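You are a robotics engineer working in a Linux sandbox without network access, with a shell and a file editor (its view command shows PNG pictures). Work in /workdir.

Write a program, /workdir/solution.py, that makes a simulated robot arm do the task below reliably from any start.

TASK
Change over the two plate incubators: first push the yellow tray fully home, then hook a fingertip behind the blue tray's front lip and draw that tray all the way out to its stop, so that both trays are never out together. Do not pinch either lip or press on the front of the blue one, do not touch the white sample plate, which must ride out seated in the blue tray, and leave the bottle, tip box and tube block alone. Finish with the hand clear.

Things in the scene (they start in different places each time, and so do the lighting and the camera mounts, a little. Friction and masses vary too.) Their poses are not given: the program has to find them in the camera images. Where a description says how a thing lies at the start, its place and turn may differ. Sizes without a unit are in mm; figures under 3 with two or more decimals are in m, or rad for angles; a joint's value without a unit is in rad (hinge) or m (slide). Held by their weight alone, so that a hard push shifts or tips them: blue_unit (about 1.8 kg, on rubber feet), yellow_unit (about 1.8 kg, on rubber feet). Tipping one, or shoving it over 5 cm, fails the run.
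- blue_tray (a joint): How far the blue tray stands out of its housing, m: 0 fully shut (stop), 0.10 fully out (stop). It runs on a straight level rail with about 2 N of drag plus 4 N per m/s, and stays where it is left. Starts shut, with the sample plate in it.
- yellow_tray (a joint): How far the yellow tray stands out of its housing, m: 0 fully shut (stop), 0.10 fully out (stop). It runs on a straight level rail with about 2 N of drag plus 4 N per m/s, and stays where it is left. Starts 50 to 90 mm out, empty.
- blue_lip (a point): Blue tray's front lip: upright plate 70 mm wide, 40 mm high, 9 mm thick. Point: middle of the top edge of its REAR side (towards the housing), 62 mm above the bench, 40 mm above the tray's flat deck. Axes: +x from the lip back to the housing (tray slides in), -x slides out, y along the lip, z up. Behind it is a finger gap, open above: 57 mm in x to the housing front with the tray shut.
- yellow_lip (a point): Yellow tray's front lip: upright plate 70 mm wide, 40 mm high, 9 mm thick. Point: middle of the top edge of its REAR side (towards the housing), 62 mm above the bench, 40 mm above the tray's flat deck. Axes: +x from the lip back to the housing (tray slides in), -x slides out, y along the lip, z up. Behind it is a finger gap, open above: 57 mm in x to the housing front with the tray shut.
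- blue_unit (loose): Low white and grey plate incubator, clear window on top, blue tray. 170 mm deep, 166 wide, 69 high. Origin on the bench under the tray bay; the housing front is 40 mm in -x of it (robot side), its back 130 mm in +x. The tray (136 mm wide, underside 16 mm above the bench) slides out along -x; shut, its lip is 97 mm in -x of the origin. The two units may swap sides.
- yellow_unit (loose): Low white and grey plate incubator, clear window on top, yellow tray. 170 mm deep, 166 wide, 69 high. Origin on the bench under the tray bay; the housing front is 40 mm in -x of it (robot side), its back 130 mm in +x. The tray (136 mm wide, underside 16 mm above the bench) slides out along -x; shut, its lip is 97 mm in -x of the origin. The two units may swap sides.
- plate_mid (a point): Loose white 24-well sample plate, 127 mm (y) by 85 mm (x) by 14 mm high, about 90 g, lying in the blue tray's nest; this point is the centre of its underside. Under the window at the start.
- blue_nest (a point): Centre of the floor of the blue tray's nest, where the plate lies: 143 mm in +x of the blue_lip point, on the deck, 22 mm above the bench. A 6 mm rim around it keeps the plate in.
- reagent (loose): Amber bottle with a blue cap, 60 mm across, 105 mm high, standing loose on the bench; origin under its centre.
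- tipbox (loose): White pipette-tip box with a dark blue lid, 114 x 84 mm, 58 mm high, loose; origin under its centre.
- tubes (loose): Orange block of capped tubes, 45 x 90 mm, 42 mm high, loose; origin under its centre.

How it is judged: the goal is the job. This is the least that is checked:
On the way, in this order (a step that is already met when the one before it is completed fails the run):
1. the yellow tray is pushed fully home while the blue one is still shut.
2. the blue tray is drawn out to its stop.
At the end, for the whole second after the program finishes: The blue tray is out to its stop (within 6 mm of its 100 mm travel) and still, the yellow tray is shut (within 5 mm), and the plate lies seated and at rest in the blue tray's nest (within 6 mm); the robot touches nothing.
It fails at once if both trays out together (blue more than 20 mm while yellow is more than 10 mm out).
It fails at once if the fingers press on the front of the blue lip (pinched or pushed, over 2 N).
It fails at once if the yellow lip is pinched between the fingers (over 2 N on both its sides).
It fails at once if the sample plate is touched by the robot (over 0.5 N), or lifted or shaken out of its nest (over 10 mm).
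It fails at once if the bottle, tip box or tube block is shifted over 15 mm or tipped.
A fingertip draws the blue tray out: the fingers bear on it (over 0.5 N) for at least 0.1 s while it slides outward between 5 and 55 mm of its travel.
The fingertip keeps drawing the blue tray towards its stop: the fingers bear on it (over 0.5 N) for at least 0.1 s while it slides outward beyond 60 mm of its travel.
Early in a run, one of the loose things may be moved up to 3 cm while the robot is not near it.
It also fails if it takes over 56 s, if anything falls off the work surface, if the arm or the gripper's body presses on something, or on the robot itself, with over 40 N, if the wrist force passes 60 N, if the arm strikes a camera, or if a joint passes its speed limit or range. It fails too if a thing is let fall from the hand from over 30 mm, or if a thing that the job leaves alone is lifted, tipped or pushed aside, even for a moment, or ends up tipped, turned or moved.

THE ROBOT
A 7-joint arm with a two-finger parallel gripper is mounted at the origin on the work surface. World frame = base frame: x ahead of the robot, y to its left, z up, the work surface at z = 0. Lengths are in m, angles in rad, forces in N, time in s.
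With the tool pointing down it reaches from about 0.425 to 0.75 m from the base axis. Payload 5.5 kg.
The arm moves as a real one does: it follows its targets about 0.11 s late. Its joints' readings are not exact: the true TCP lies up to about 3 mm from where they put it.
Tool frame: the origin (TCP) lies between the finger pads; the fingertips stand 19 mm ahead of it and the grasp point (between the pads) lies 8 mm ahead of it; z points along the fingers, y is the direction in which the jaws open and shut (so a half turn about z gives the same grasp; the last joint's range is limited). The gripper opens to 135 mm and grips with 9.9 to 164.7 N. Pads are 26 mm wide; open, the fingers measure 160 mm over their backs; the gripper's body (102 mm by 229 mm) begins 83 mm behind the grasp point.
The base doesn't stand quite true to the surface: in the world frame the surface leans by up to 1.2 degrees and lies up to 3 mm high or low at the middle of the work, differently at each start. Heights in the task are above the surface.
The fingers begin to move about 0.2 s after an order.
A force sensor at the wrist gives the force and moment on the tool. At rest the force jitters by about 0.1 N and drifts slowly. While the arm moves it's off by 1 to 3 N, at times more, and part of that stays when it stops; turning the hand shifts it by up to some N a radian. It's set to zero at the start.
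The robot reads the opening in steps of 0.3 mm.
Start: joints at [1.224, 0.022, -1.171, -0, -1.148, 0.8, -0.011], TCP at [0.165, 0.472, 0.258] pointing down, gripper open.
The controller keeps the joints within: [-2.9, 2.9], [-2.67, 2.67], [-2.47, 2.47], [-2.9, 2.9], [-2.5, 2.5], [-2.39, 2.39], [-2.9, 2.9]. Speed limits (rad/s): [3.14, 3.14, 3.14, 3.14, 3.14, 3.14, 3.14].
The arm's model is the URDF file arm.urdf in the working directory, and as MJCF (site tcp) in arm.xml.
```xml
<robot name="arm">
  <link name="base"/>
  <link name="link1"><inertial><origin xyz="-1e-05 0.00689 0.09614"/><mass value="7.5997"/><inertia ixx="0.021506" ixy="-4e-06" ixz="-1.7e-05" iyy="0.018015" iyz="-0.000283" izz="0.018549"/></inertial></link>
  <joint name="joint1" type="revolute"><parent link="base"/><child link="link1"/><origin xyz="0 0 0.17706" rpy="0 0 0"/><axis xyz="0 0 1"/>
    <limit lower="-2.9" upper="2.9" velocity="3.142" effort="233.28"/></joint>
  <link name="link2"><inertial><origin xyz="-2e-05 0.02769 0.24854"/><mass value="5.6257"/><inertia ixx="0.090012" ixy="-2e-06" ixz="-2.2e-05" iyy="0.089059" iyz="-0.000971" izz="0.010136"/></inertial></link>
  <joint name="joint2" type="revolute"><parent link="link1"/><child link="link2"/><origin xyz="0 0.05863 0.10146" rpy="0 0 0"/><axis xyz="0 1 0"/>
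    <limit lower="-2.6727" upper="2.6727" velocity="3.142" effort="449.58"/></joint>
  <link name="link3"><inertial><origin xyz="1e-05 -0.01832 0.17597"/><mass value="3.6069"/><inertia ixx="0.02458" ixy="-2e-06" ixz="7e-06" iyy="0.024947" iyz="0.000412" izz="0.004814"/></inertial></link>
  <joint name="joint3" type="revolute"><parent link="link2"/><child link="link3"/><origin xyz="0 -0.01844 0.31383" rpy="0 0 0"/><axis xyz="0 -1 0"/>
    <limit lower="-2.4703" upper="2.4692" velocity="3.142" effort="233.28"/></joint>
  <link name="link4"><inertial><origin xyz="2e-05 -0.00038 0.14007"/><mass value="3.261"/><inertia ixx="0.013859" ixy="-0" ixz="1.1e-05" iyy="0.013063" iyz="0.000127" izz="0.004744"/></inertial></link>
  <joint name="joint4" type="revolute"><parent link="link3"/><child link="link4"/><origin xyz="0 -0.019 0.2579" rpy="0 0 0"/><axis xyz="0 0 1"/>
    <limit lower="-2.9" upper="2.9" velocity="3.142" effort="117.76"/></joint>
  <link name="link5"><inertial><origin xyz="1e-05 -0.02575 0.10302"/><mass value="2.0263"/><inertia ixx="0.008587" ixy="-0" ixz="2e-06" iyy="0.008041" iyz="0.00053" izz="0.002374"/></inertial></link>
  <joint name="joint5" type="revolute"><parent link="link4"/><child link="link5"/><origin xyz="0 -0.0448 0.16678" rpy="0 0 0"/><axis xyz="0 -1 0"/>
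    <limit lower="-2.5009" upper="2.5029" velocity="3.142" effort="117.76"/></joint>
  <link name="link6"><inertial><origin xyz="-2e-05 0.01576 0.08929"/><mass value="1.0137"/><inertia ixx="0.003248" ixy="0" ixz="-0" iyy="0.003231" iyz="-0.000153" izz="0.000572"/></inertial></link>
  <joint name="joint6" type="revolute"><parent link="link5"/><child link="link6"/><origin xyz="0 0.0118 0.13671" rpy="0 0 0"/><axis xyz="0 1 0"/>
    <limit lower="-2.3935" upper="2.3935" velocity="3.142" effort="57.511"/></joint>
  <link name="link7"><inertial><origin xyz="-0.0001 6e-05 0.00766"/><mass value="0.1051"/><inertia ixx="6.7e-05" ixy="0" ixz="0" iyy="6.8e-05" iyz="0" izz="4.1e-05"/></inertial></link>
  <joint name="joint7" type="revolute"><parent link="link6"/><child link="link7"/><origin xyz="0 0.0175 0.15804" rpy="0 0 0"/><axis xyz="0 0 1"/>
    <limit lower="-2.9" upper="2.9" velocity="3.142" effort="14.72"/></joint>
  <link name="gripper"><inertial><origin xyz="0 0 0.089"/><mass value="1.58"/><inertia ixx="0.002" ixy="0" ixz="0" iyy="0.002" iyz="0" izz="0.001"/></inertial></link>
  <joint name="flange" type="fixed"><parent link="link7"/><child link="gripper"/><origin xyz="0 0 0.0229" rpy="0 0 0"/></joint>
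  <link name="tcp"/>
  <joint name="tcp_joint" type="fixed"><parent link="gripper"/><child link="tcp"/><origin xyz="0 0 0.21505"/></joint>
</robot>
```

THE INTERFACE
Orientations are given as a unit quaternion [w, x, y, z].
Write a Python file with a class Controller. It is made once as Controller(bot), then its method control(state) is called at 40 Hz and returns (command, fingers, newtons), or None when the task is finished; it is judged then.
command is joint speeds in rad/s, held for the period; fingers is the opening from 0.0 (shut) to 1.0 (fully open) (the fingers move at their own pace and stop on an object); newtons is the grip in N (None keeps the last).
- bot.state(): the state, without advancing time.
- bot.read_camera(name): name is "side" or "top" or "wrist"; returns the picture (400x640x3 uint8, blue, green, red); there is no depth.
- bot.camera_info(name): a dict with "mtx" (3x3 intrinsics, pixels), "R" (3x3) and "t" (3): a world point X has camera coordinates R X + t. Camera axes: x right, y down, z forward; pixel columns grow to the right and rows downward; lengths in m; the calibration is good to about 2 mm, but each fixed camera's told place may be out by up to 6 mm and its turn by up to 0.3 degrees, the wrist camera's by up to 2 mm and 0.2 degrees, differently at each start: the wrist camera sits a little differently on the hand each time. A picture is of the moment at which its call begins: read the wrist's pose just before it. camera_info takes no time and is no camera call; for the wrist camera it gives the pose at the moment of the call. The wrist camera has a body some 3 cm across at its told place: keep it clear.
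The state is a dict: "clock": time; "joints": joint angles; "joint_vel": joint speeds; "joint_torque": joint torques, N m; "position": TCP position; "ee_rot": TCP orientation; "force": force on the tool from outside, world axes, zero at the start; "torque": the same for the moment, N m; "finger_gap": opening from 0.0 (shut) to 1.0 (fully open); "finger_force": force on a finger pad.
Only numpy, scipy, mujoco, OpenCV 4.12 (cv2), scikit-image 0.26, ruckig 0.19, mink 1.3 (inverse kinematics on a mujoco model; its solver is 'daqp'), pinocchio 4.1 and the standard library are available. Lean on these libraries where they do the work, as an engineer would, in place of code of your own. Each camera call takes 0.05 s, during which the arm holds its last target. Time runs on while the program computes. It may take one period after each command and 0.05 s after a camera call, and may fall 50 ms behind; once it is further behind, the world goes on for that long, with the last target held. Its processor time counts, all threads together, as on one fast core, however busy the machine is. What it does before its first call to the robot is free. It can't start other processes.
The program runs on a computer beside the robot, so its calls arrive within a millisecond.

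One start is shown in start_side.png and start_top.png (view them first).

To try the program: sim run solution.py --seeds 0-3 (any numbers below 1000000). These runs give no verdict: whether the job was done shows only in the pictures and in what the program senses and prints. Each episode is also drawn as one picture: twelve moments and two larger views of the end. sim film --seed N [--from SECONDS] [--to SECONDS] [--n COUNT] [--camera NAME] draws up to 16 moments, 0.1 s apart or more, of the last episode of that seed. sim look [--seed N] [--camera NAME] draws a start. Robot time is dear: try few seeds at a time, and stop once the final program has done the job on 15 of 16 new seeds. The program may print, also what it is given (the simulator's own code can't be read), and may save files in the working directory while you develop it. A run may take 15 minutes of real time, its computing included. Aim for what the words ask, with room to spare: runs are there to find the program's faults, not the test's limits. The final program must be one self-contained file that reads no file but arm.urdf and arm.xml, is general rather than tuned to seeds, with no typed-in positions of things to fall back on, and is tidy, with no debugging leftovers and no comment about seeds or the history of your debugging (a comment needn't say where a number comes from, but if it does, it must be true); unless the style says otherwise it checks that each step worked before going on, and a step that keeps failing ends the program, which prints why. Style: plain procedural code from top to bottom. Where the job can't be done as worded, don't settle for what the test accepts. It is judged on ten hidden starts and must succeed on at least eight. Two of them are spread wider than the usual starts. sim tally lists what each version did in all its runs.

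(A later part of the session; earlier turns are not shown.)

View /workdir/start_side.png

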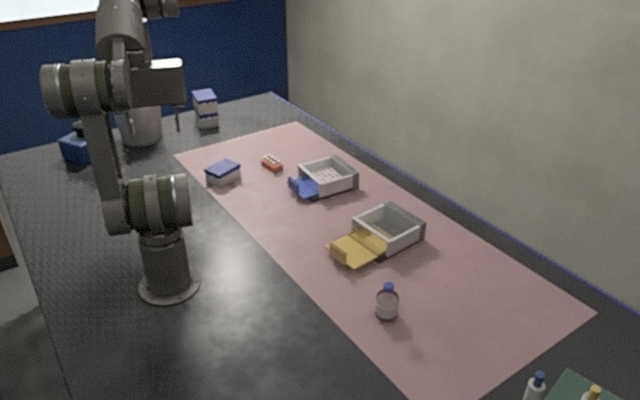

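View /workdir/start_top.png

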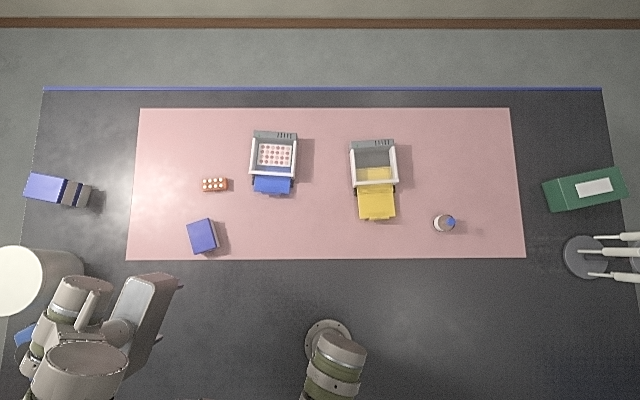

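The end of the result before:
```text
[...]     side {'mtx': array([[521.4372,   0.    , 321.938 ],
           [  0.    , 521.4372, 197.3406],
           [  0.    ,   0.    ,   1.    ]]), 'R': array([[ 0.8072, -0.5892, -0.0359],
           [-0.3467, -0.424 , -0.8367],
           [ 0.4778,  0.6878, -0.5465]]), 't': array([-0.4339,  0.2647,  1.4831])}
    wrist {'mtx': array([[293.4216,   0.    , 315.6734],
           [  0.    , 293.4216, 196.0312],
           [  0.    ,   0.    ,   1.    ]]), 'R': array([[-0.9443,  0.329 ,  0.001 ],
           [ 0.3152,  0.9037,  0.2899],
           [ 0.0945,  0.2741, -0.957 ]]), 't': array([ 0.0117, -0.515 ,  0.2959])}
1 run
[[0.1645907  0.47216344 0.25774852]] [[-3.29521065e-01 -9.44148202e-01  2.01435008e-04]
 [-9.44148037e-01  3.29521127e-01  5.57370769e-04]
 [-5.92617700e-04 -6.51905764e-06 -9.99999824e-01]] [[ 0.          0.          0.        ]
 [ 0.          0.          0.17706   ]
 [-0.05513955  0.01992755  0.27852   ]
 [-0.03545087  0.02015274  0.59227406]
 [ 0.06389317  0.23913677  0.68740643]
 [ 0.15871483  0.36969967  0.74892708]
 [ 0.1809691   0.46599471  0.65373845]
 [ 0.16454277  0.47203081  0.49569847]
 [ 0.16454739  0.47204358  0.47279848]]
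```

```bash
cd /workdir; cat > probe1.py <<'E'
import numpy as np, cv2, pickle, mujoco, time
from scipy.spatial.transform import Rotation as Rot
np.set_printoptions(precision=4,suppress=True)
M=mujoco.MjModel.from_xml_path('arm.xml');D=mujoco.MjData(M)
DT=.025
def fk(q):
    D.qpos[:]=q;mujoco.mj_kinematics(M,D);mujoco.mj_comPos(M,D);return D.site_xpos[0].copy(),D.site_xmat[0].reshape(3,3).copy()
def down(y):
    c,s=np.cos(y),np.sin(y);return np.array([[-c,-s,0],[-s,c,0],[0,0,-1.]])
def ik(q,p,R,n=3):
    q=q.copy()
    for _ in range(n):
        p0,R0=fk(q);J=np.zeros((6,7));mujoco.mj_jacSite(M,D,J[:3],J[3:],0)
        e=np.r_[p-p0,Rot.from_matrix(R@R0.T).as_rotvec()]
        q+=J.T@np.linalg.solve(J@J.T+1e-5*np.eye(6),e)
    return q
def bp(info,uv,z):
    R,t=info['R'],info['t'];c=-R.T@t;d=R.T@np.linalg.solve(info['mtx'],[*uv,1]);return c+d*(z-c[2])/d[2]
class Controller:
    def __init__(s,bot): s.bot=bot;s.g=s.run();s.f=1.
    def control(s,st):
        return next(s.g,None)
    def move(s,p,yaw,T):
        p0,y0=s.p,s.yaw;n=int(T/DT)
        for i in range(1,n+1):
            u=i/n;u=u**3*(10-15*u+6*u*u)
            q=ik(s.q,p0+(p-p0)*u,down(y0+(yaw-y0)*u));v=(q-s.q)/DT;s.q=q
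            yield v,s.f,None
        s.p,s.yaw=p,yaw
        for i in range(16): yield np.zeros(7),s.f,None
        st=s.bot.state();print(round(st['clock'],2),st['position']-p,st['joints'],st['force'])
    def snap(s,n,tag):
        i=s.bot.camera_info(n);im=s.bot.read_camera(n);s.out.append((tag,n,i,im,s.bot.state()));return i,im
    def run(s):
        s.out=[];st=s.bot.state();s.q=st['joints'].copy();s.p,R=fk(s.q);s.yaw=np.arctan2(R[1,0],R[0,0])%(2*np.pi)-np.pi
        i,im=s.snap('top','start');s.snap('side','start')
        h=cv2.cvtColor(im,cv2.COLOR_BGR2HSV)
        m=cv2.inRange(h,(18,90,90),(35,255,255));n,l,stt,c=cv2.connectedComponentsWithStats(m);k=1+np.argmax(stt[1:,4])
        y=bp(i,c[k],.03);print(y)
        m=cv2.inRange(h,(105,110,60),(125,255,255));n,l,stt,c=cv2.connectedComponentsWithStats(m)
        C=[bp(i,c[k],.03) for k in range(1,n) if stt[k,4]>150];C=[c for c in C if .4<c[0]<.75];b=min(C,key=lambda c:abs(c[1]));print(b)
        for name,o in sorted((('y',y),('b',b)),key=lambda a:-a[1][1]):
            yield from s.move(np.array([o[0]+.06,o[1],.22]),0,2.2);s.snap('wrist',name+'hi')
            yield from s.move(np.array([o[0]+.09,o[1],.14]),0,1.);s.snap('wrist',name+'lo')
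            yield from s.move(np.array([o[0]+.01,o[1],.14]),0,1.);s.snap('wrist',name+'near')
        s.f=0.
        yield from s.move(np.array([o[0]+.01,o[1],.14]),0,2.);s.snap('wrist','shut');s.snap('side','shut');s.snap('top','shut')
        pickle.dump(s.out,open('d/p_%d.pkl'%(int(im.sum())%10000),'wb'))
E
sim run probe1.py --seeds 3-4; ls d pics
```

```text
seed 3: ran (15.05 s)
  peaks (forces smoothed over 0.04 s; joint_speed as a share of its limit): {'wrist_N': 1.51, 'joint_speed': 0.23}
  printed:
    [0.4627 0.2468 0.03  ]
    [ 0.5839 -0.1535  0.03  ]
    2.7 [0.0002 0.0003 0.0006] [ 0.4317  0.2269 -1.0471  0.0001 -1.0348  0.8316  0.4313] [-0.457  -0.3509 -0.7608]
    4.15 [0.0004 0.0002 0.0008] [ 0.4106  0.3019 -1.1268  0.0001 -0.9795  0.7319  0.4107] [-0.0161 -0.1611 -0.422 ]
    5.6 [0.0005 0.0002 0.0005] [ 0.4704  0.1008 -1.3376  0.0001 -1.0718  0.63    0.4704] [ 0.1475 -0.4263 -0.6046]
    8.25 [0.0003 0.0002 0.0007] [-0.2423  0.478  -0.771   0.0001 -0.9008  0.9904 -0.2426] [-0.0339 -0.3592 -0.6957]
    9.7 [ 0.0005 -0.      0.0008] [-0.2322  0.5578 -0.8311  0.0001 -0.8506  0.9005 -0.2323] [-0.6072 -0.4648 -0.5401]
    11.15 [ 0.0006 -0.      0.0004] [-0.2621  0.3249 -1.1024  0.0001 -0.9663  0.7466 -0.2619] [ 0.2021 -0.5962 -0.4007]
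    13.6 [ 0.0005 -0.0001  0.0006] [-0.2623  0.3246 -1.1024  0.0001 -0.9667  0.7466 -0.2622] [-0.1006 -0.2416 -0.7466]
seed 4: ran (15.05 s)
  peaks (forces smoothed over 0.04 s; joint_speed as a share of its limit): {'wrist_N': 1.68, 'joint_speed': 0.28}
  printed:
    [ 0.5797 -0.2174  0.03  ]
    [0.5943 0.1839 0.03  ]
    2.7 [0.0002 0.0003 0.0007] [ 0.2659  0.5353 -0.7047  0.0001 -0.8658  1.0342  0.2655] [-0.0079  0.8875  0.0907]
    4.15 [0.0005 0.0001 0.0008] [ 0.2544  0.6139 -0.7633  0.0001 -0.8178  0.945   0.2545] [0.1127 1.0209 0.127 ]
    5.6 [0.0006 0.0001 0.0004] [ 0.2861  0.377  -1.0445  0.0001 -0.9391  0.7796  0.286 ] [0.5313 1.2303 0.038 ]
    8.25 [0.0004 0.0001 0.0006] [-0.3357  0.5213 -0.7219  0.0001 -0.8713  1.0258 -0.336 ] [ 0.7526  1.2777 -0.1183]
    9.7 [ 0.0005 -0.0001  0.0008] [-0.3219  0.5983 -0.783   0.0001 -0.8239  0.9349 -0.3219] [0.1026 0.6291 0.3659]
    11.15 [ 0.0006 -0.0001  0.0004] [-0.362   0.3669 -1.0564  0.0001 -0.9412  0.7758 -0.3618] [0.285  0.9172 0.066 ]
    13.6 [ 0.0004 -0.0002  0.0006] [-0.3623  0.3665 -1.0564  0.0001 -0.9415  0.7758 -0.3622] [0.1661 1.2647 0.3448]
seed 3 drawn, picture: /workdir/pics/film_3_3.png
seed 4 drawn, picture: /workdir/pics/film_3_4.png
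2 run
d:
p_4639.pkl
p_9049.pkl

pics:
film_3_3.png
film_3_4.png
look_1.png
look_2.png
look_3.png
look_4.png
look_5.png
look_6.png
look_7.png
look_8.png
look_9.png
```

```bash
cd /workdir; python3 -c "
import cv2,numpy as np,pickle,glob
for k,f in enumerate(sorted(glob.glob('d/p_*'))):
  o=pickle.load(open(f,'rb'));I=[a[3] for a in o[2:]];print([a[0] for a in o])
  cv2.imwrite(f'm{k}.png',np.vstack([np.hstack(I[3*k:3*k+3]) for k in range(3)]))"
```

View /workdir/m0.png

View /workdir/m1.png

```text
['start', 'start', 'yhi', 'ylo', 'ynear', 'bhi', 'blo', 'bnear', 'shut', 'shut', 'shut']
['start', 'start', 'bhi', 'blo', 'bnear', 'yhi', 'ylo', 'ynear', 'shut', 'shut', 'shut']
```

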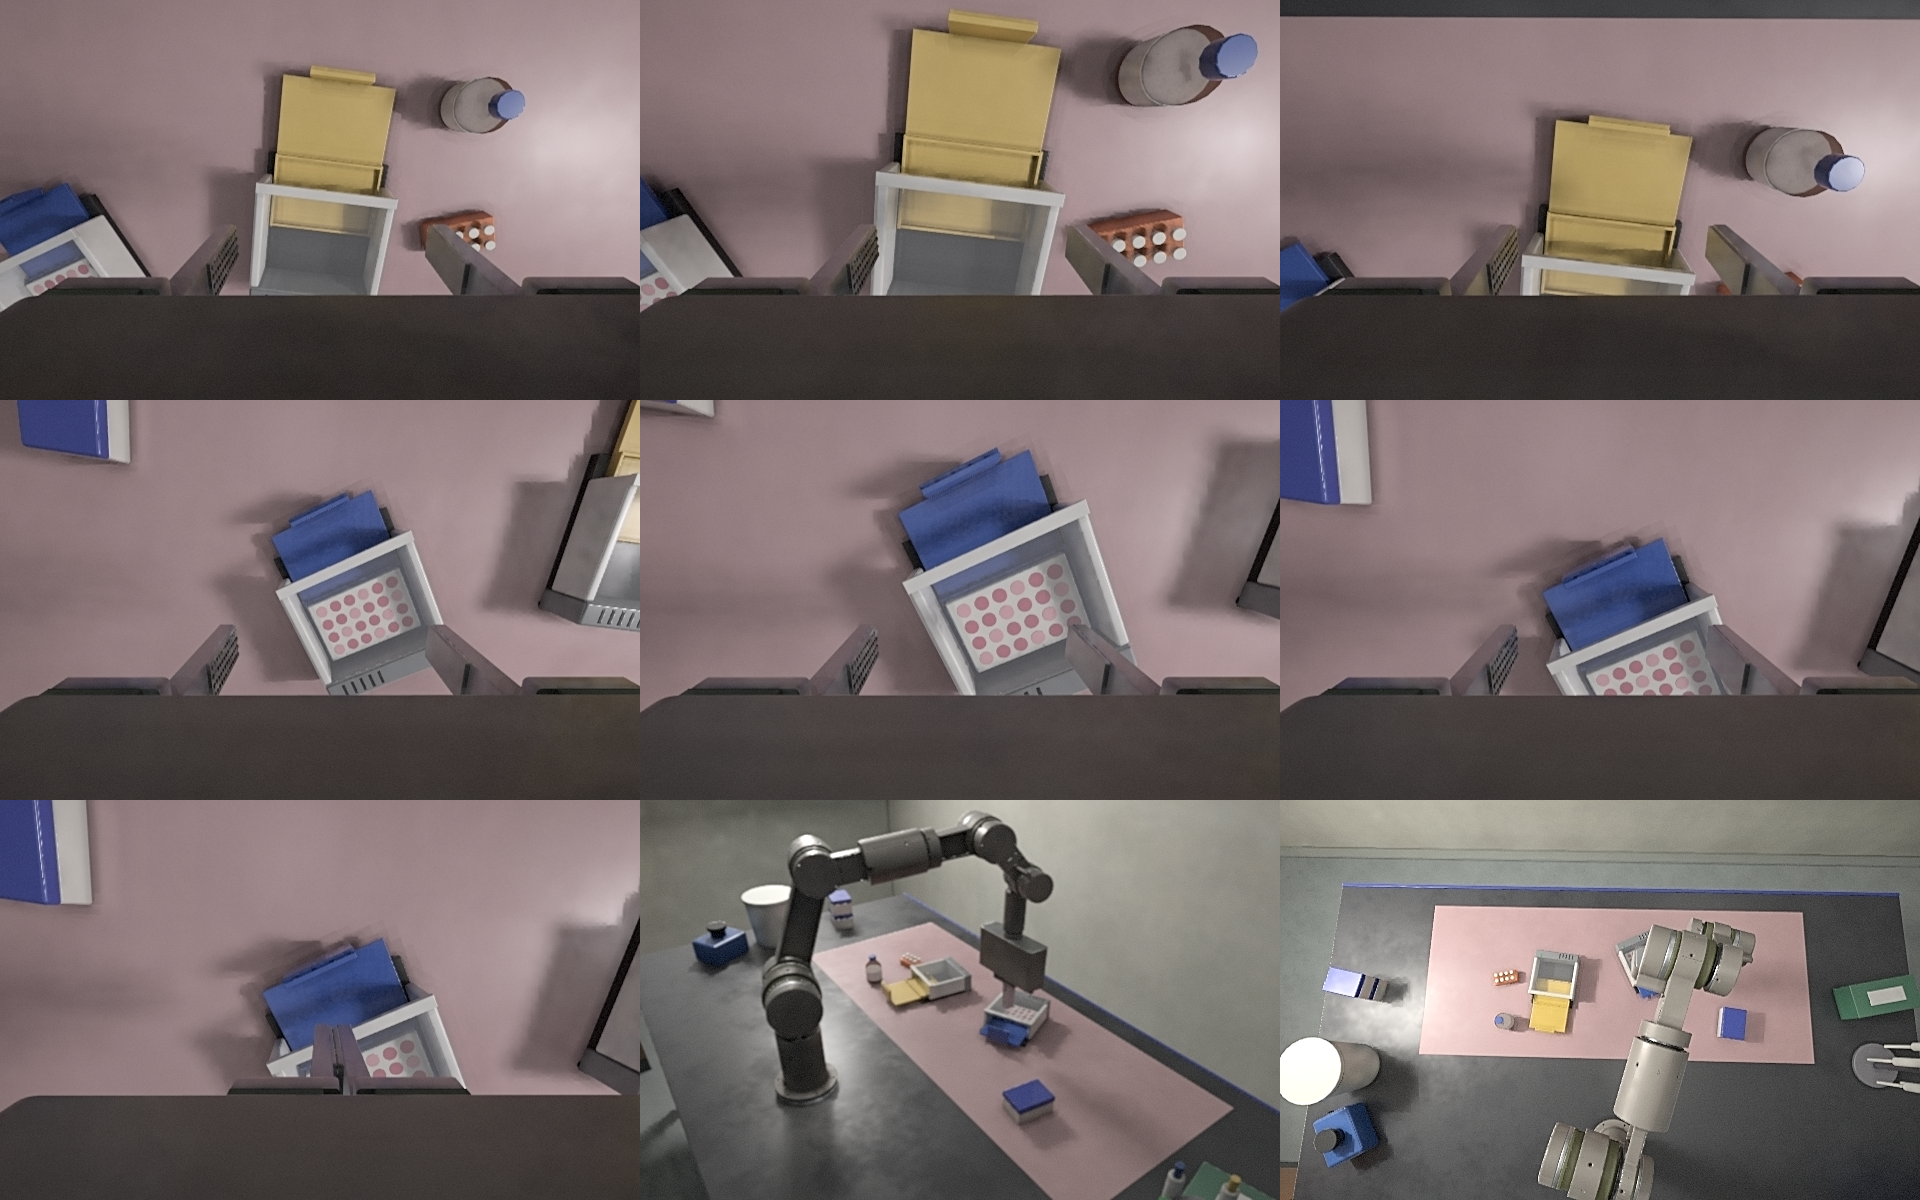

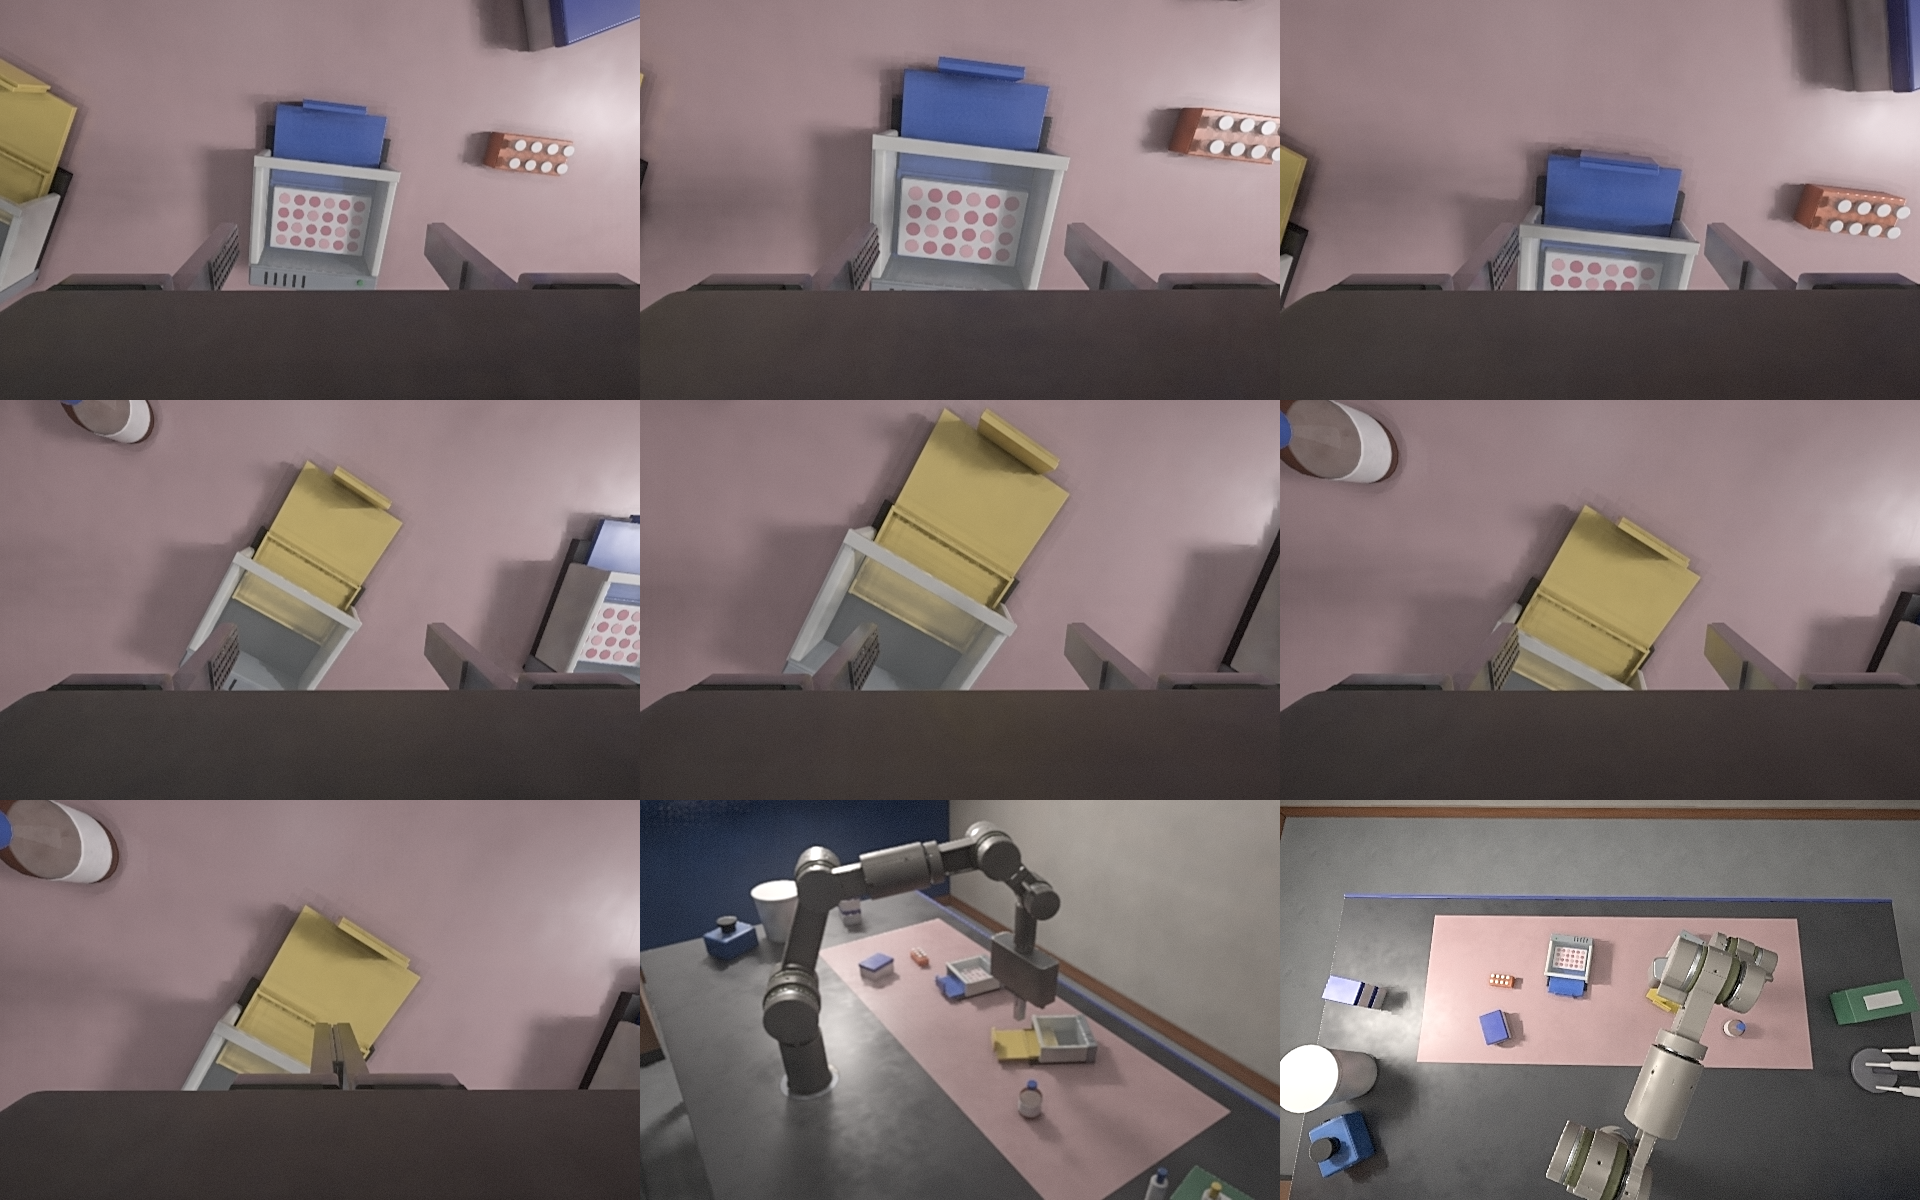

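```bash
cd /workdir; cat > t.py <<'E'
import cv2,numpy as np,pickle,glob
rows=[]
for k,f in enumerate(sorted(glob.glob('d/p_*'))):
  o=pickle.load(open(f,'rb'));r=[]
  for a in o:
    if a[0] in('ylo','blo'): r.append(cv2.resize(a[3][0:260,200:480],None,fx=3,fy=3,interpolation=cv2.INTER_CUBIC))
  rows.append(np.hstack(r))
cv2.imwrite('m0.png',np.vstack(rows))
E
python3 t.py; for s in $(seq 10 49); do sim look --seed $s --camera top >/dev/null; done; ls pics | wc -l; python3 -c "
import cv2,numpy as np
I=[cv2.imread(f'pics/look_{i}.png')[90:290,120:540] for i in range(10,50)]
cv2.imwrite('m.png',np.vstack([np.hstack(I[5*k:5*k+5]) for k in range(8)]))"
```

View /workdir/m0.png

View /workdir/m.png

```text
51
```

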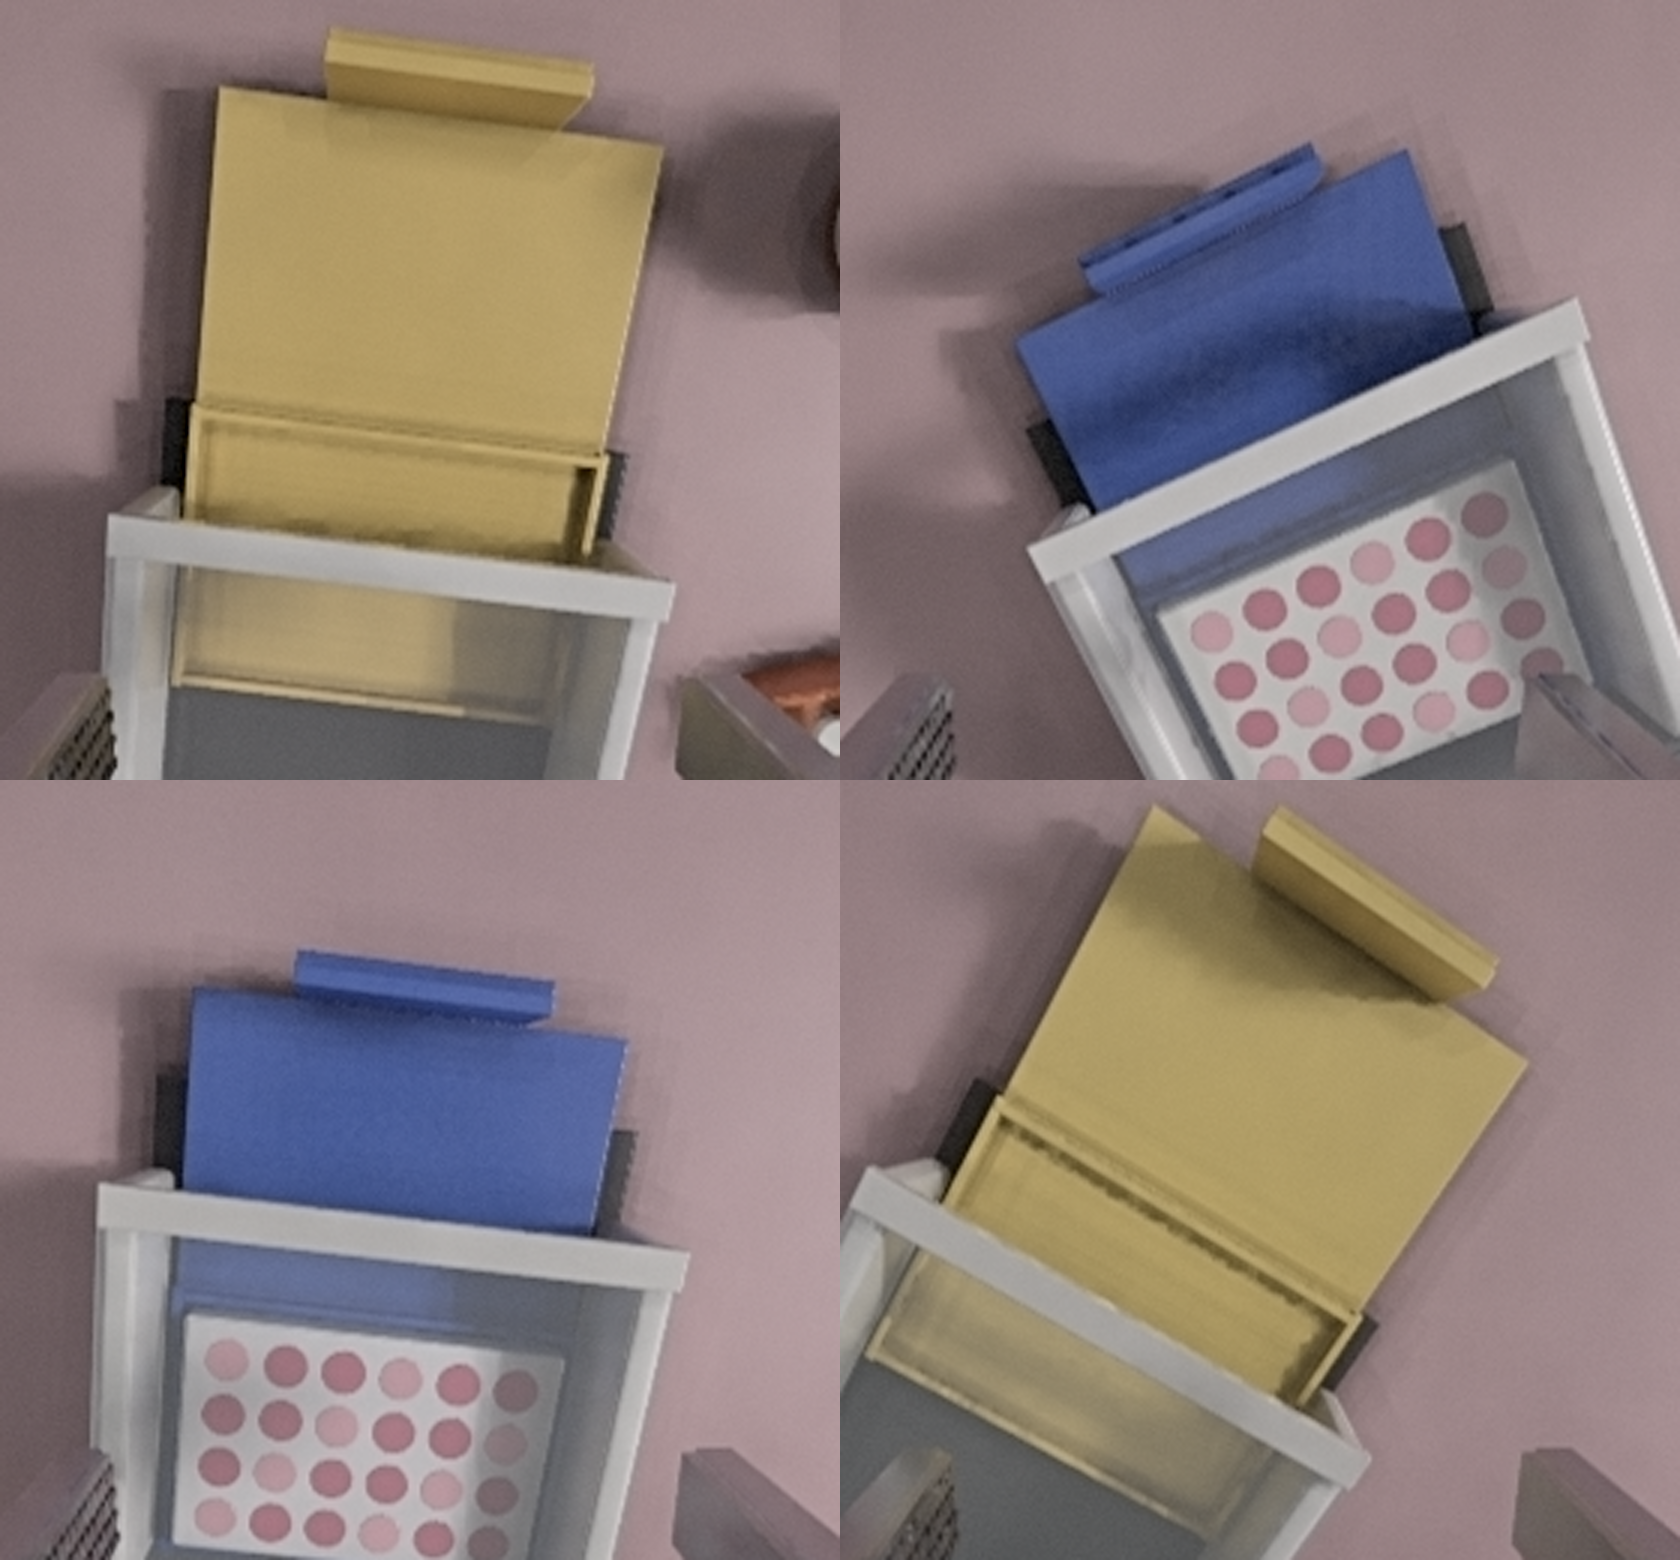

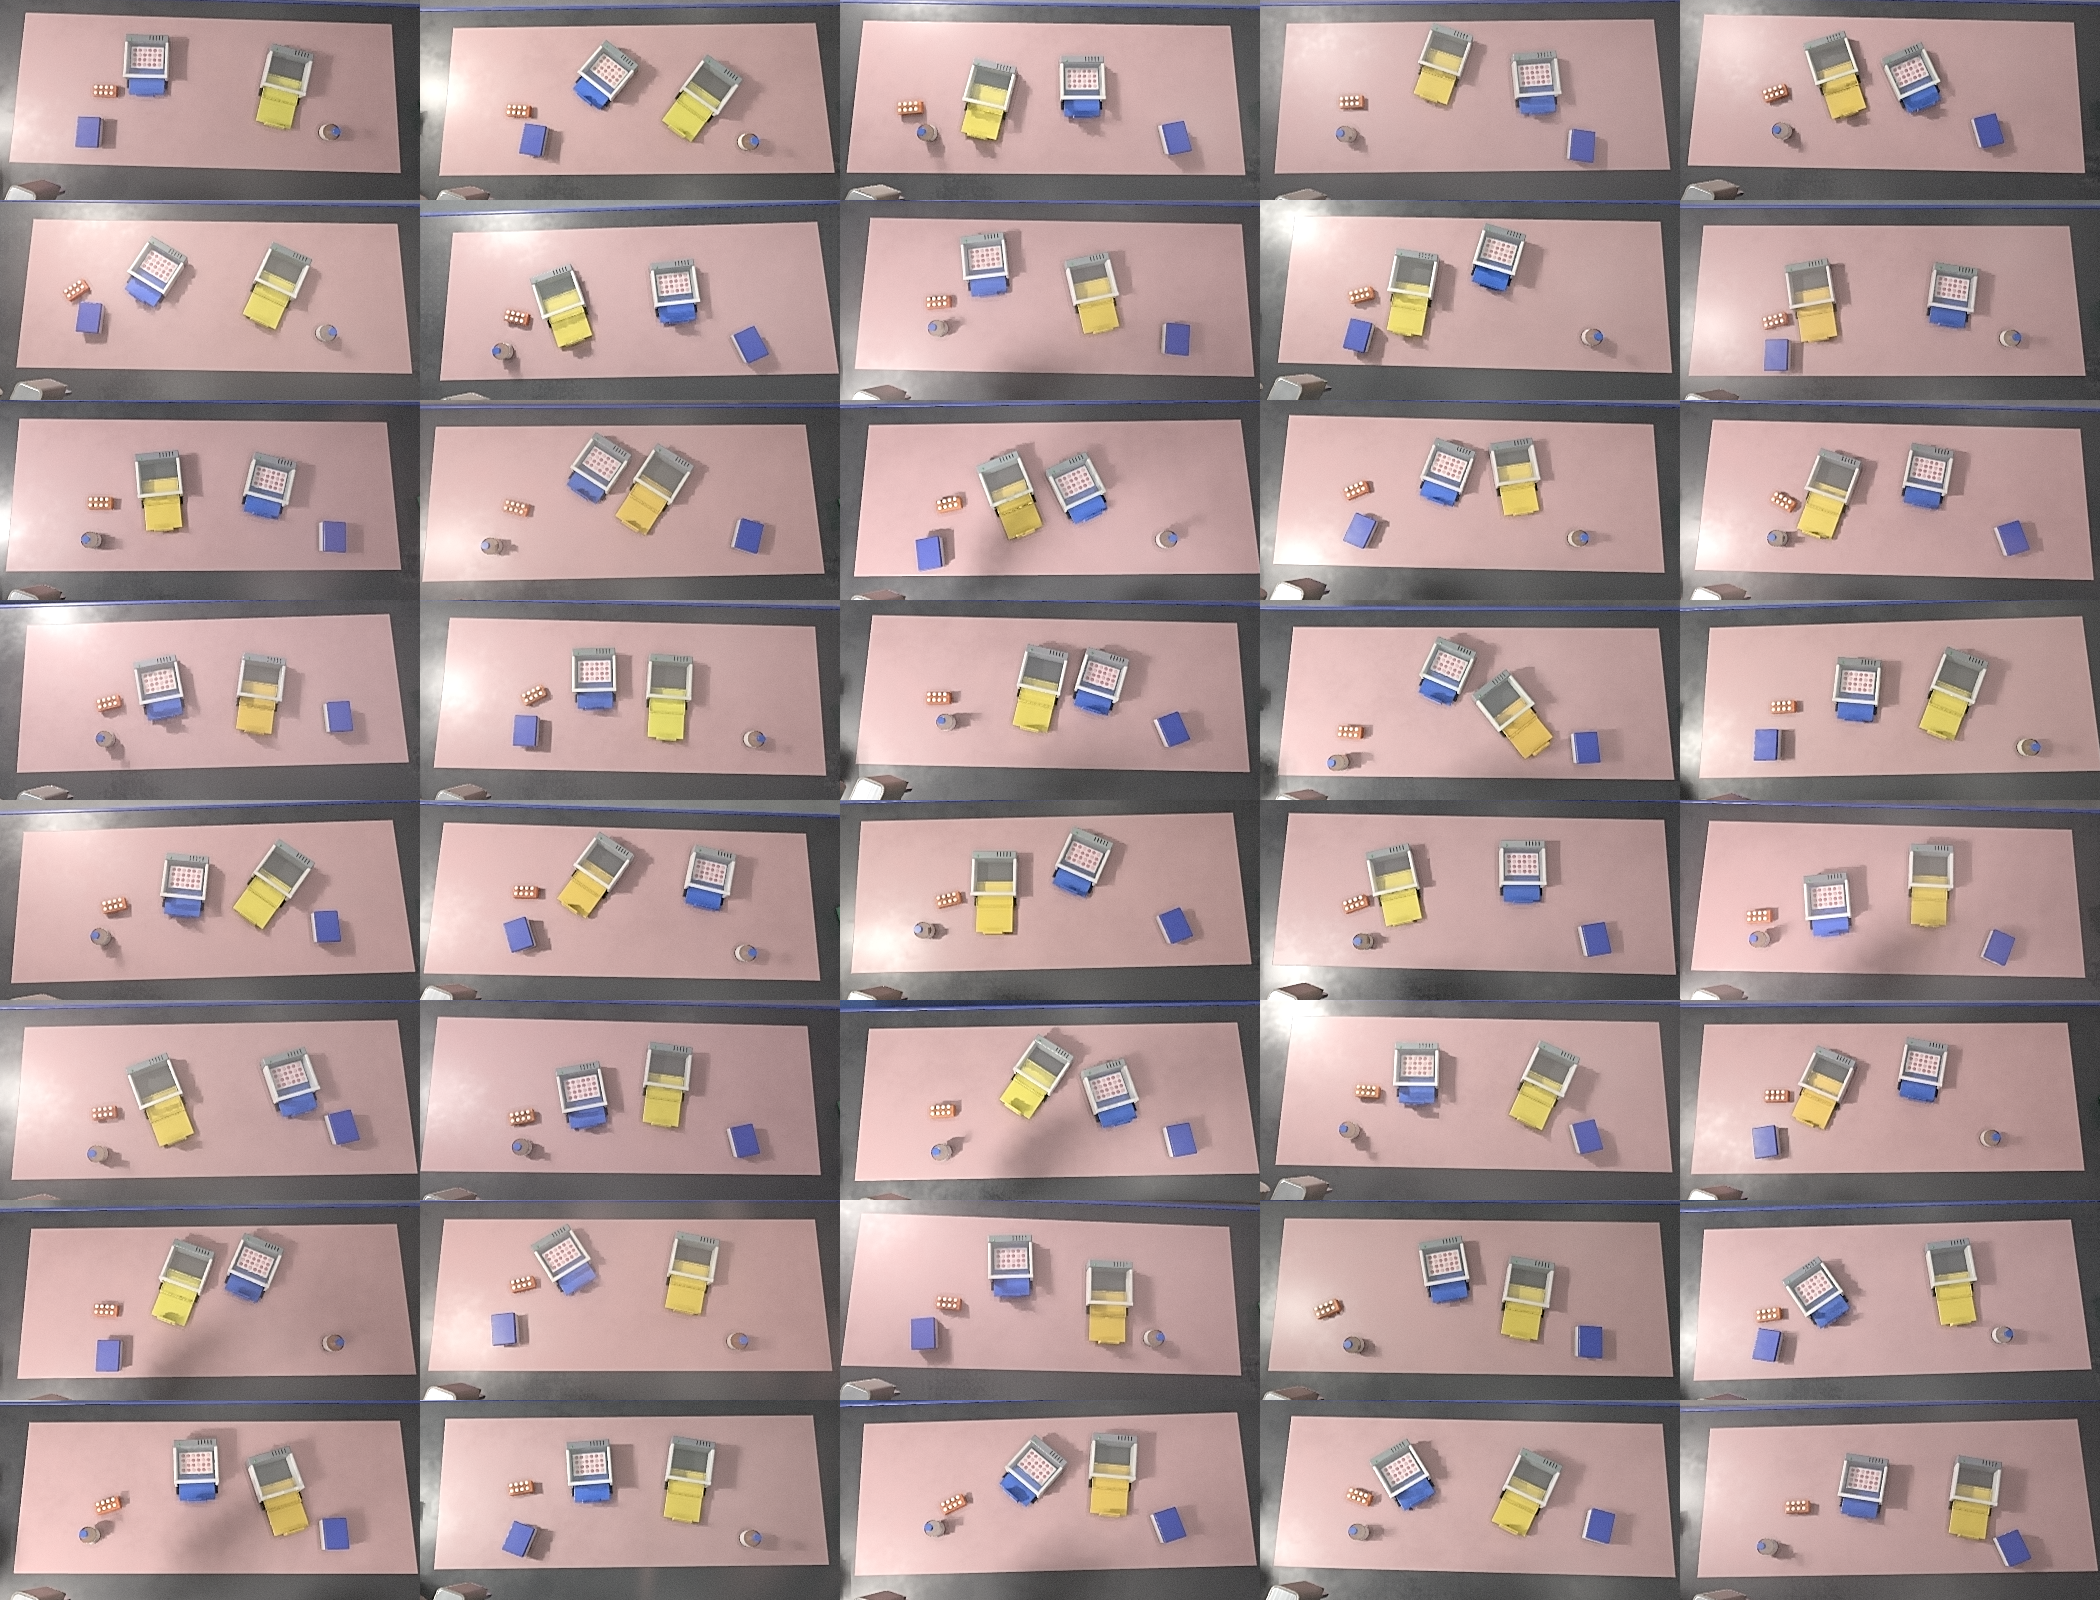

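```bash
cd /workdir; cat > vis.py <<'E'
import cv2
import numpy as np
from scipy.optimize import least_squares
LIP_TOP=.062;LIP_THICK=.009;LIP_HALF=.035;DECK_TOP=.022;DECK_UNDER=.016;DECK_HALF=.068;GAP=.057;HOUSING_TOP=.069;HOUSING_HALF=.083;TRAVEL=.1
BAR_UNDER=.062

def to_world(pose, points):
    x, y, z, yaw = pose[:4]
    c, s = np.cos(yaw), np.sin(yaw)
    return np.asarray(points) @ np.array([[c, s, 0], [-s, c, 0], [0, 0, 1]]) + [x, y, z]

def project(camera, points):
    image_points = (points @ camera["R"].T + camera["t"]) @ camera["mtx"].T
    return image_points[..., :2] / image_points[..., 2:]

def sample(picture, pixels):
    return cv2.remap(picture, pixels.astype(np.float32), None, cv2.INTER_LINEAR)

def tint(image, colour):
    b, g, r = cv2.split(image.astype(np.float32))
    return b - np.maximum(r, g) if colour == "blue" else np.minimum(r, g) - b

def search(image, camera, colour, centre, reach, yaws):
    cell = 0.004
    brightest = image.max(axis=2).astype(np.float32)
    tray = np.clip((tint(image, colour) / (brightest + 20) - 0.05) / 0.12, 0, 1)
    chroma = (brightest - image.min(axis=2)) / (brightest + 20)
    white = np.clip((0.16 - chroma) / 0.08, 0, 1) * np.clip((brightest - 60) / 40, 0, 1)
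    n = int(reach / cell); before, after, side = 8, 80, 26
    u = np.arange(-n - before, n + after + 1) * cell
    v = np.arange(-n - side, n + side + 1) * cell
    grid = np.stack(np.meshgrid(u, v, [0.0], indexing="ij"), axis=-1)[:, :, 0]
    def mean(sums, u0, u1, v0, v1):
        u0, u1, v0, v1 = (round(a / cell) for a in (u0, u1, v0, v1))
        at = lambda i, j: sums[before + i:before + i + 2 * n + 1, side + j:side + j + 2 * n + 1]
        return (at(u1, v1) - at(u0, v1) - at(u1, v0) + at(u0, v0)) / ((u1 - u0) * (v1 - v0))
    def both(sums, u0, u1, v0, v1):
        return (mean(sums, u0, u1, v0, v1) + mean(sums, u0, u1, -v1, -v0)) / 2
    best = (-np.inf, None)
    for yaw in yaws:
        frame = (*centre, 0.0, yaw)
        plane = to_world(frame, grid + [cell/2,cell/2,0])
        deck = cv2.integral(sample(tray, project(camera, plane + [0, 0, DECK_TOP])),sdepth=cv2.CV_32F)
        roof = cv2.integral(sample(white, project(camera, plane + [0, 0, HOUSING_TOP])),sdepth=cv2.CV_32F)
        front = (mean(deck, 0, 0.044, -DECK_HALF, DECK_HALF) - both(deck, -0.02, 0, 0.044, DECK_HALF)
                 - both(deck, 0, 0.044, DECK_HALF, 0.088))
        for out in np.arange(0, TRAVEL + cell, 2*cell):
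            bar = GAP + out
            score = front + 0.5 * (mean(roof, bar, bar + 0.012, -0.08, 0.08) + both(roof, bar, bar + 0.1, 0.068, 0.084) - both(roof, bar-.012, bar + 0.1, 0.088, 0.1)
                                   - mean(roof, bar - 0.016, bar - 0.004, -0.06, 0.06))
            i, j = np.unravel_index(np.argmax(score), score.shape)
            if score[i, j] > best[0]:
                best = score[i, j], np.r_[to_world(frame, [(i - n) * cell, (j - n) * cell, 0]), yaw, out]
    return best

def outline(pose, eye):
    """eye in tray frame"""
    bar = GAP + pose[4]
    pts=[];nor=[];grp=[]
    def add(a,b,normal,k):
        pts.append(np.linspace(a,b,10));nor.append(np.tile(normal,(10,1)));grp.append([k]*10)
    zf = DECK_TOP if eye[0] > 0 else DECK_UNDER
    for s in (-1, 1):
        add([.004, s*DECK_HALF, DECK_TOP],[.040, s*DECK_HALF, DECK_TOP],[0,s,0],0+(s>0))
        add([0, s*.048, zf],[0, s*.065, zf],[-1,0,0],2+(s>0))
    add([-LIP_THICK,-.03,LIP_TOP],[-LIP_THICK,.03,LIP_TOP],[-1,0,0],4)
    zb = HOUSING_TOP if eye[0] > bar else BAR_UNDER
    add([bar,-.05,zb],[bar,0,zb],[1,0,0],5)
    add([bar,.005,zb],[bar,.05,zb],[1,0,0],6)
    return np.vstack(pts),np.vstack(nor),np.concatenate(grp)

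def refine(image,camera,colour,pose,dbg=False):
    t=cv2.GaussianBlur(tint(image,colour),(0,0),.8)
    eye_w=-camera['R'].T@camera['t']
    for span in (10,5,3):
        eye=to_world((0,0,0,-pose[3]),eye_w-pose[:3])
        P,N,G=outline(pose,eye)
        px=project(camera,to_world(pose,P))
        tang=project(camera,to_world(pose,P+.001*np.cross(N,[0,0,1])))-px
        nrm=tang[:,::-1]*[1,-1];nrm/=np.linalg.norm(nrm,axis=1)[:,None]
        nrm*=np.sign(np.sum(nrm*(project(camera,to_world(pose,P+.001*N))-px),axis=1))[:,None]
        st=np.arange(-span-1,span+1.01,.25)
        prof=sample(t,px[:,None]+st[None,:,None]*nrm[:,None])
        fall=prof[:,:-8]-prof[:,8:];k=fall.argmax(1);ok=fall.max(1)>8
        edge=px+st[4:-4][k][:,None]*nrm
        def res(p): return np.sum((project(camera,to_world(p,outline(p,eye)[0]))-edge)*nrm,axis=1)[ok]
        f=least_squares(res,pose,loss='soft_l1',f_scale=.5,x_scale=[.001,.001,.002,.01,.001]);pose=f.x
    if dbg: print('   ',[round(float(np.median(f.fun[G[ok]==g])),2) for g in range(7)],np.sum(abs(f.fun)<1)/len(P))
    return pose
if __name__=='__main__':
  import pickle,glob,time
  np.set_printoptions(precision=4,suppress=True)
  for f in sorted(glob.glob('d/p_*')):
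    o=pickle.load(open(f,'rb'))
    for c in ('yellow','blue'):
        t=time.time();s,p=search(o[0][3],o[0][2],c,(.55,0),.42,np.radians(np.arange(-60,61,6)));print(c,s,p,time.time()-t)
        for a in o:
            if a[0][0]==c[0] and a[1]=='wrist':
                t=time.time();s,q=search(a[3],a[2],c,p[:2],.06,p[3]+np.radians(np.arange(-20,21,4)));r=refine(a[3],a[2],c,q,1)
                print(a[0],round(s,2),q,r,round(time.time()-t,3), to_world((0,0,0,-r[3]),-a[2]['R'].T@a[2]['t']-r[:3]))
E
python3 vis.py
```

```text
yellow 1.1545091 [ 0.3917  0.2539  0.     -0.1047  0.08  ] 0.45601844787597656
    [0.02, -0.13, -0.0, -0.2, 0.21, 0.11, -0.22] 1.0
yhi 1.69 [ 0.3965  0.2615  0.     -0.1047  0.072 ] [ 0.4013  0.2643 -0.0006 -0.12    0.0676] 0.15 [ 0.0319 -0.0255  0.3965]
    [-0.14, -0.15, -0.34, -0.45, 0.91, 0.08, -0.1] 0.9714285714285714
ylo 1.69 [ 0.3969  0.2655  0.     -0.1047  0.072 ] [ 0.4015  0.2643 -0.0019 -0.1188  0.0676] 0.149 [ 0.0617 -0.0221  0.3179]
    [-0.03, 0.12, 0.45, 0.08, -0.38, 0.49, -0.18] 0.9285714285714286
ynear 1.5 [ 0.3965  0.2615  0.     -0.1047  0.072 ] [ 0.4006  0.2638 -0.0009 -0.1229  0.0696] 0.157 [-0.0167 -0.031   0.3166]
blue 1.6863645 [ 0.5497 -0.1665  0.      0.4189  0.008 ] 0.6298539638519287
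    [0.03, 0.03, 0.13, 0.24, -0.5, -0.05, 0.2] 1.0
bhi 1.64 [ 0.5517 -0.1612  0.      0.4189  0.008 ] [ 0.5588 -0.1607  0.0024  0.4292 -0.0003] 0.158 [-0.0088 -0.0009  0.3935]
    [-0.04, 0.02, 0.05, -0.06, 0.0, 0.02, 0.06] 1.0
blo 1.65 [ 0.5607 -0.1616  0.      0.4189  0.    ] [ 0.5589 -0.1605  0.0004  0.4272 -0.0003] 0.153 [ 0.0184 -0.0138  0.3157]
    [-0.03, 0.09, 0.46, 0.38, -2.65, 0.01, -0.02] 0.8571428571428571
bnear 1.54 [ 0.5534 -0.1649  0.      0.4189  0.008 ] [ 0.5586 -0.1608  0.0002  0.4267  0.0008] 0.139 [-0.0539  0.0195  0.3155]
yellow 1.1231887 [ 0.516  -0.179   0.     -0.5236  0.08  ] 0.637143611907959
    [-0.06, -0.04, -0.33, -0.28, 0.8, -0.09, 0.03] 0.9714285714285714
yhi 1.66 [ 0.5284 -0.1815  0.     -0.5236  0.072 ] [ 0.5311 -0.1812  0.0037 -0.5424  0.0678] 0.148 [ 0.0384 -0.0327  0.3921]
    [-0.16, -0.21, -0.49, -0.3, 1.88, -0.05, -0.02] 0.8571428571428571
ylo 1.66 [ 0.5284 -0.1815  0.     -0.5236  0.072 ] [ 0.5308 -0.1812  0.0033 -0.543   0.0678] 0.155 [ 0.0645 -0.0173  0.3128]
    [-0.05, -0.01, -0.22, -0.28, 0.49, -0.08, 0.2] 0.9428571428571428
ynear 1.19 [ 0.5238 -0.1746  0.     -0.5934  0.08  ] [ 0.5307 -0.1815  0.0037 -0.5424  0.0679] 0.172 [-0.0039 -0.0582  0.312 ]
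blue 1.7221525 [ 0.5577  0.1882  0.     -0.1047  0.008 ] 0.5902853012084961
    [-0.02, -0.04, -0.29, -0.25, 0.72, -0.15, 0.2] 1.0
bhi 1.64 [ 0.5581  0.1922  0.     -0.1047  0.008 ] [ 0.5656  0.1927  0.0038 -0.1149  0.0009] 0.174 [-0.0017 -0.0208  0.3922]
    [-0.14, -0.11, -0.44, -0.27, 1.28, -0.05, -0.01] 0.8714285714285714
blo 1.64 [ 0.5661  0.1914  0.     -0.1047  0.    ] [ 0.5658  0.1924  0.0028 -0.1135  0.0005] 0.121 [ 0.028  -0.0173  0.3133]
    [0.01, -0.04, 0.54, 0.3, -0.95, 0.09, -0.16] 0.9285714285714286
bnear 1.44 [ 0.5621  0.1918  0.     -0.1047  0.008 ] [ 0.5651  0.1923  0.0033 -0.1167  0.0017] 0.139 [-0.0505 -0.0264  0.3123]
```

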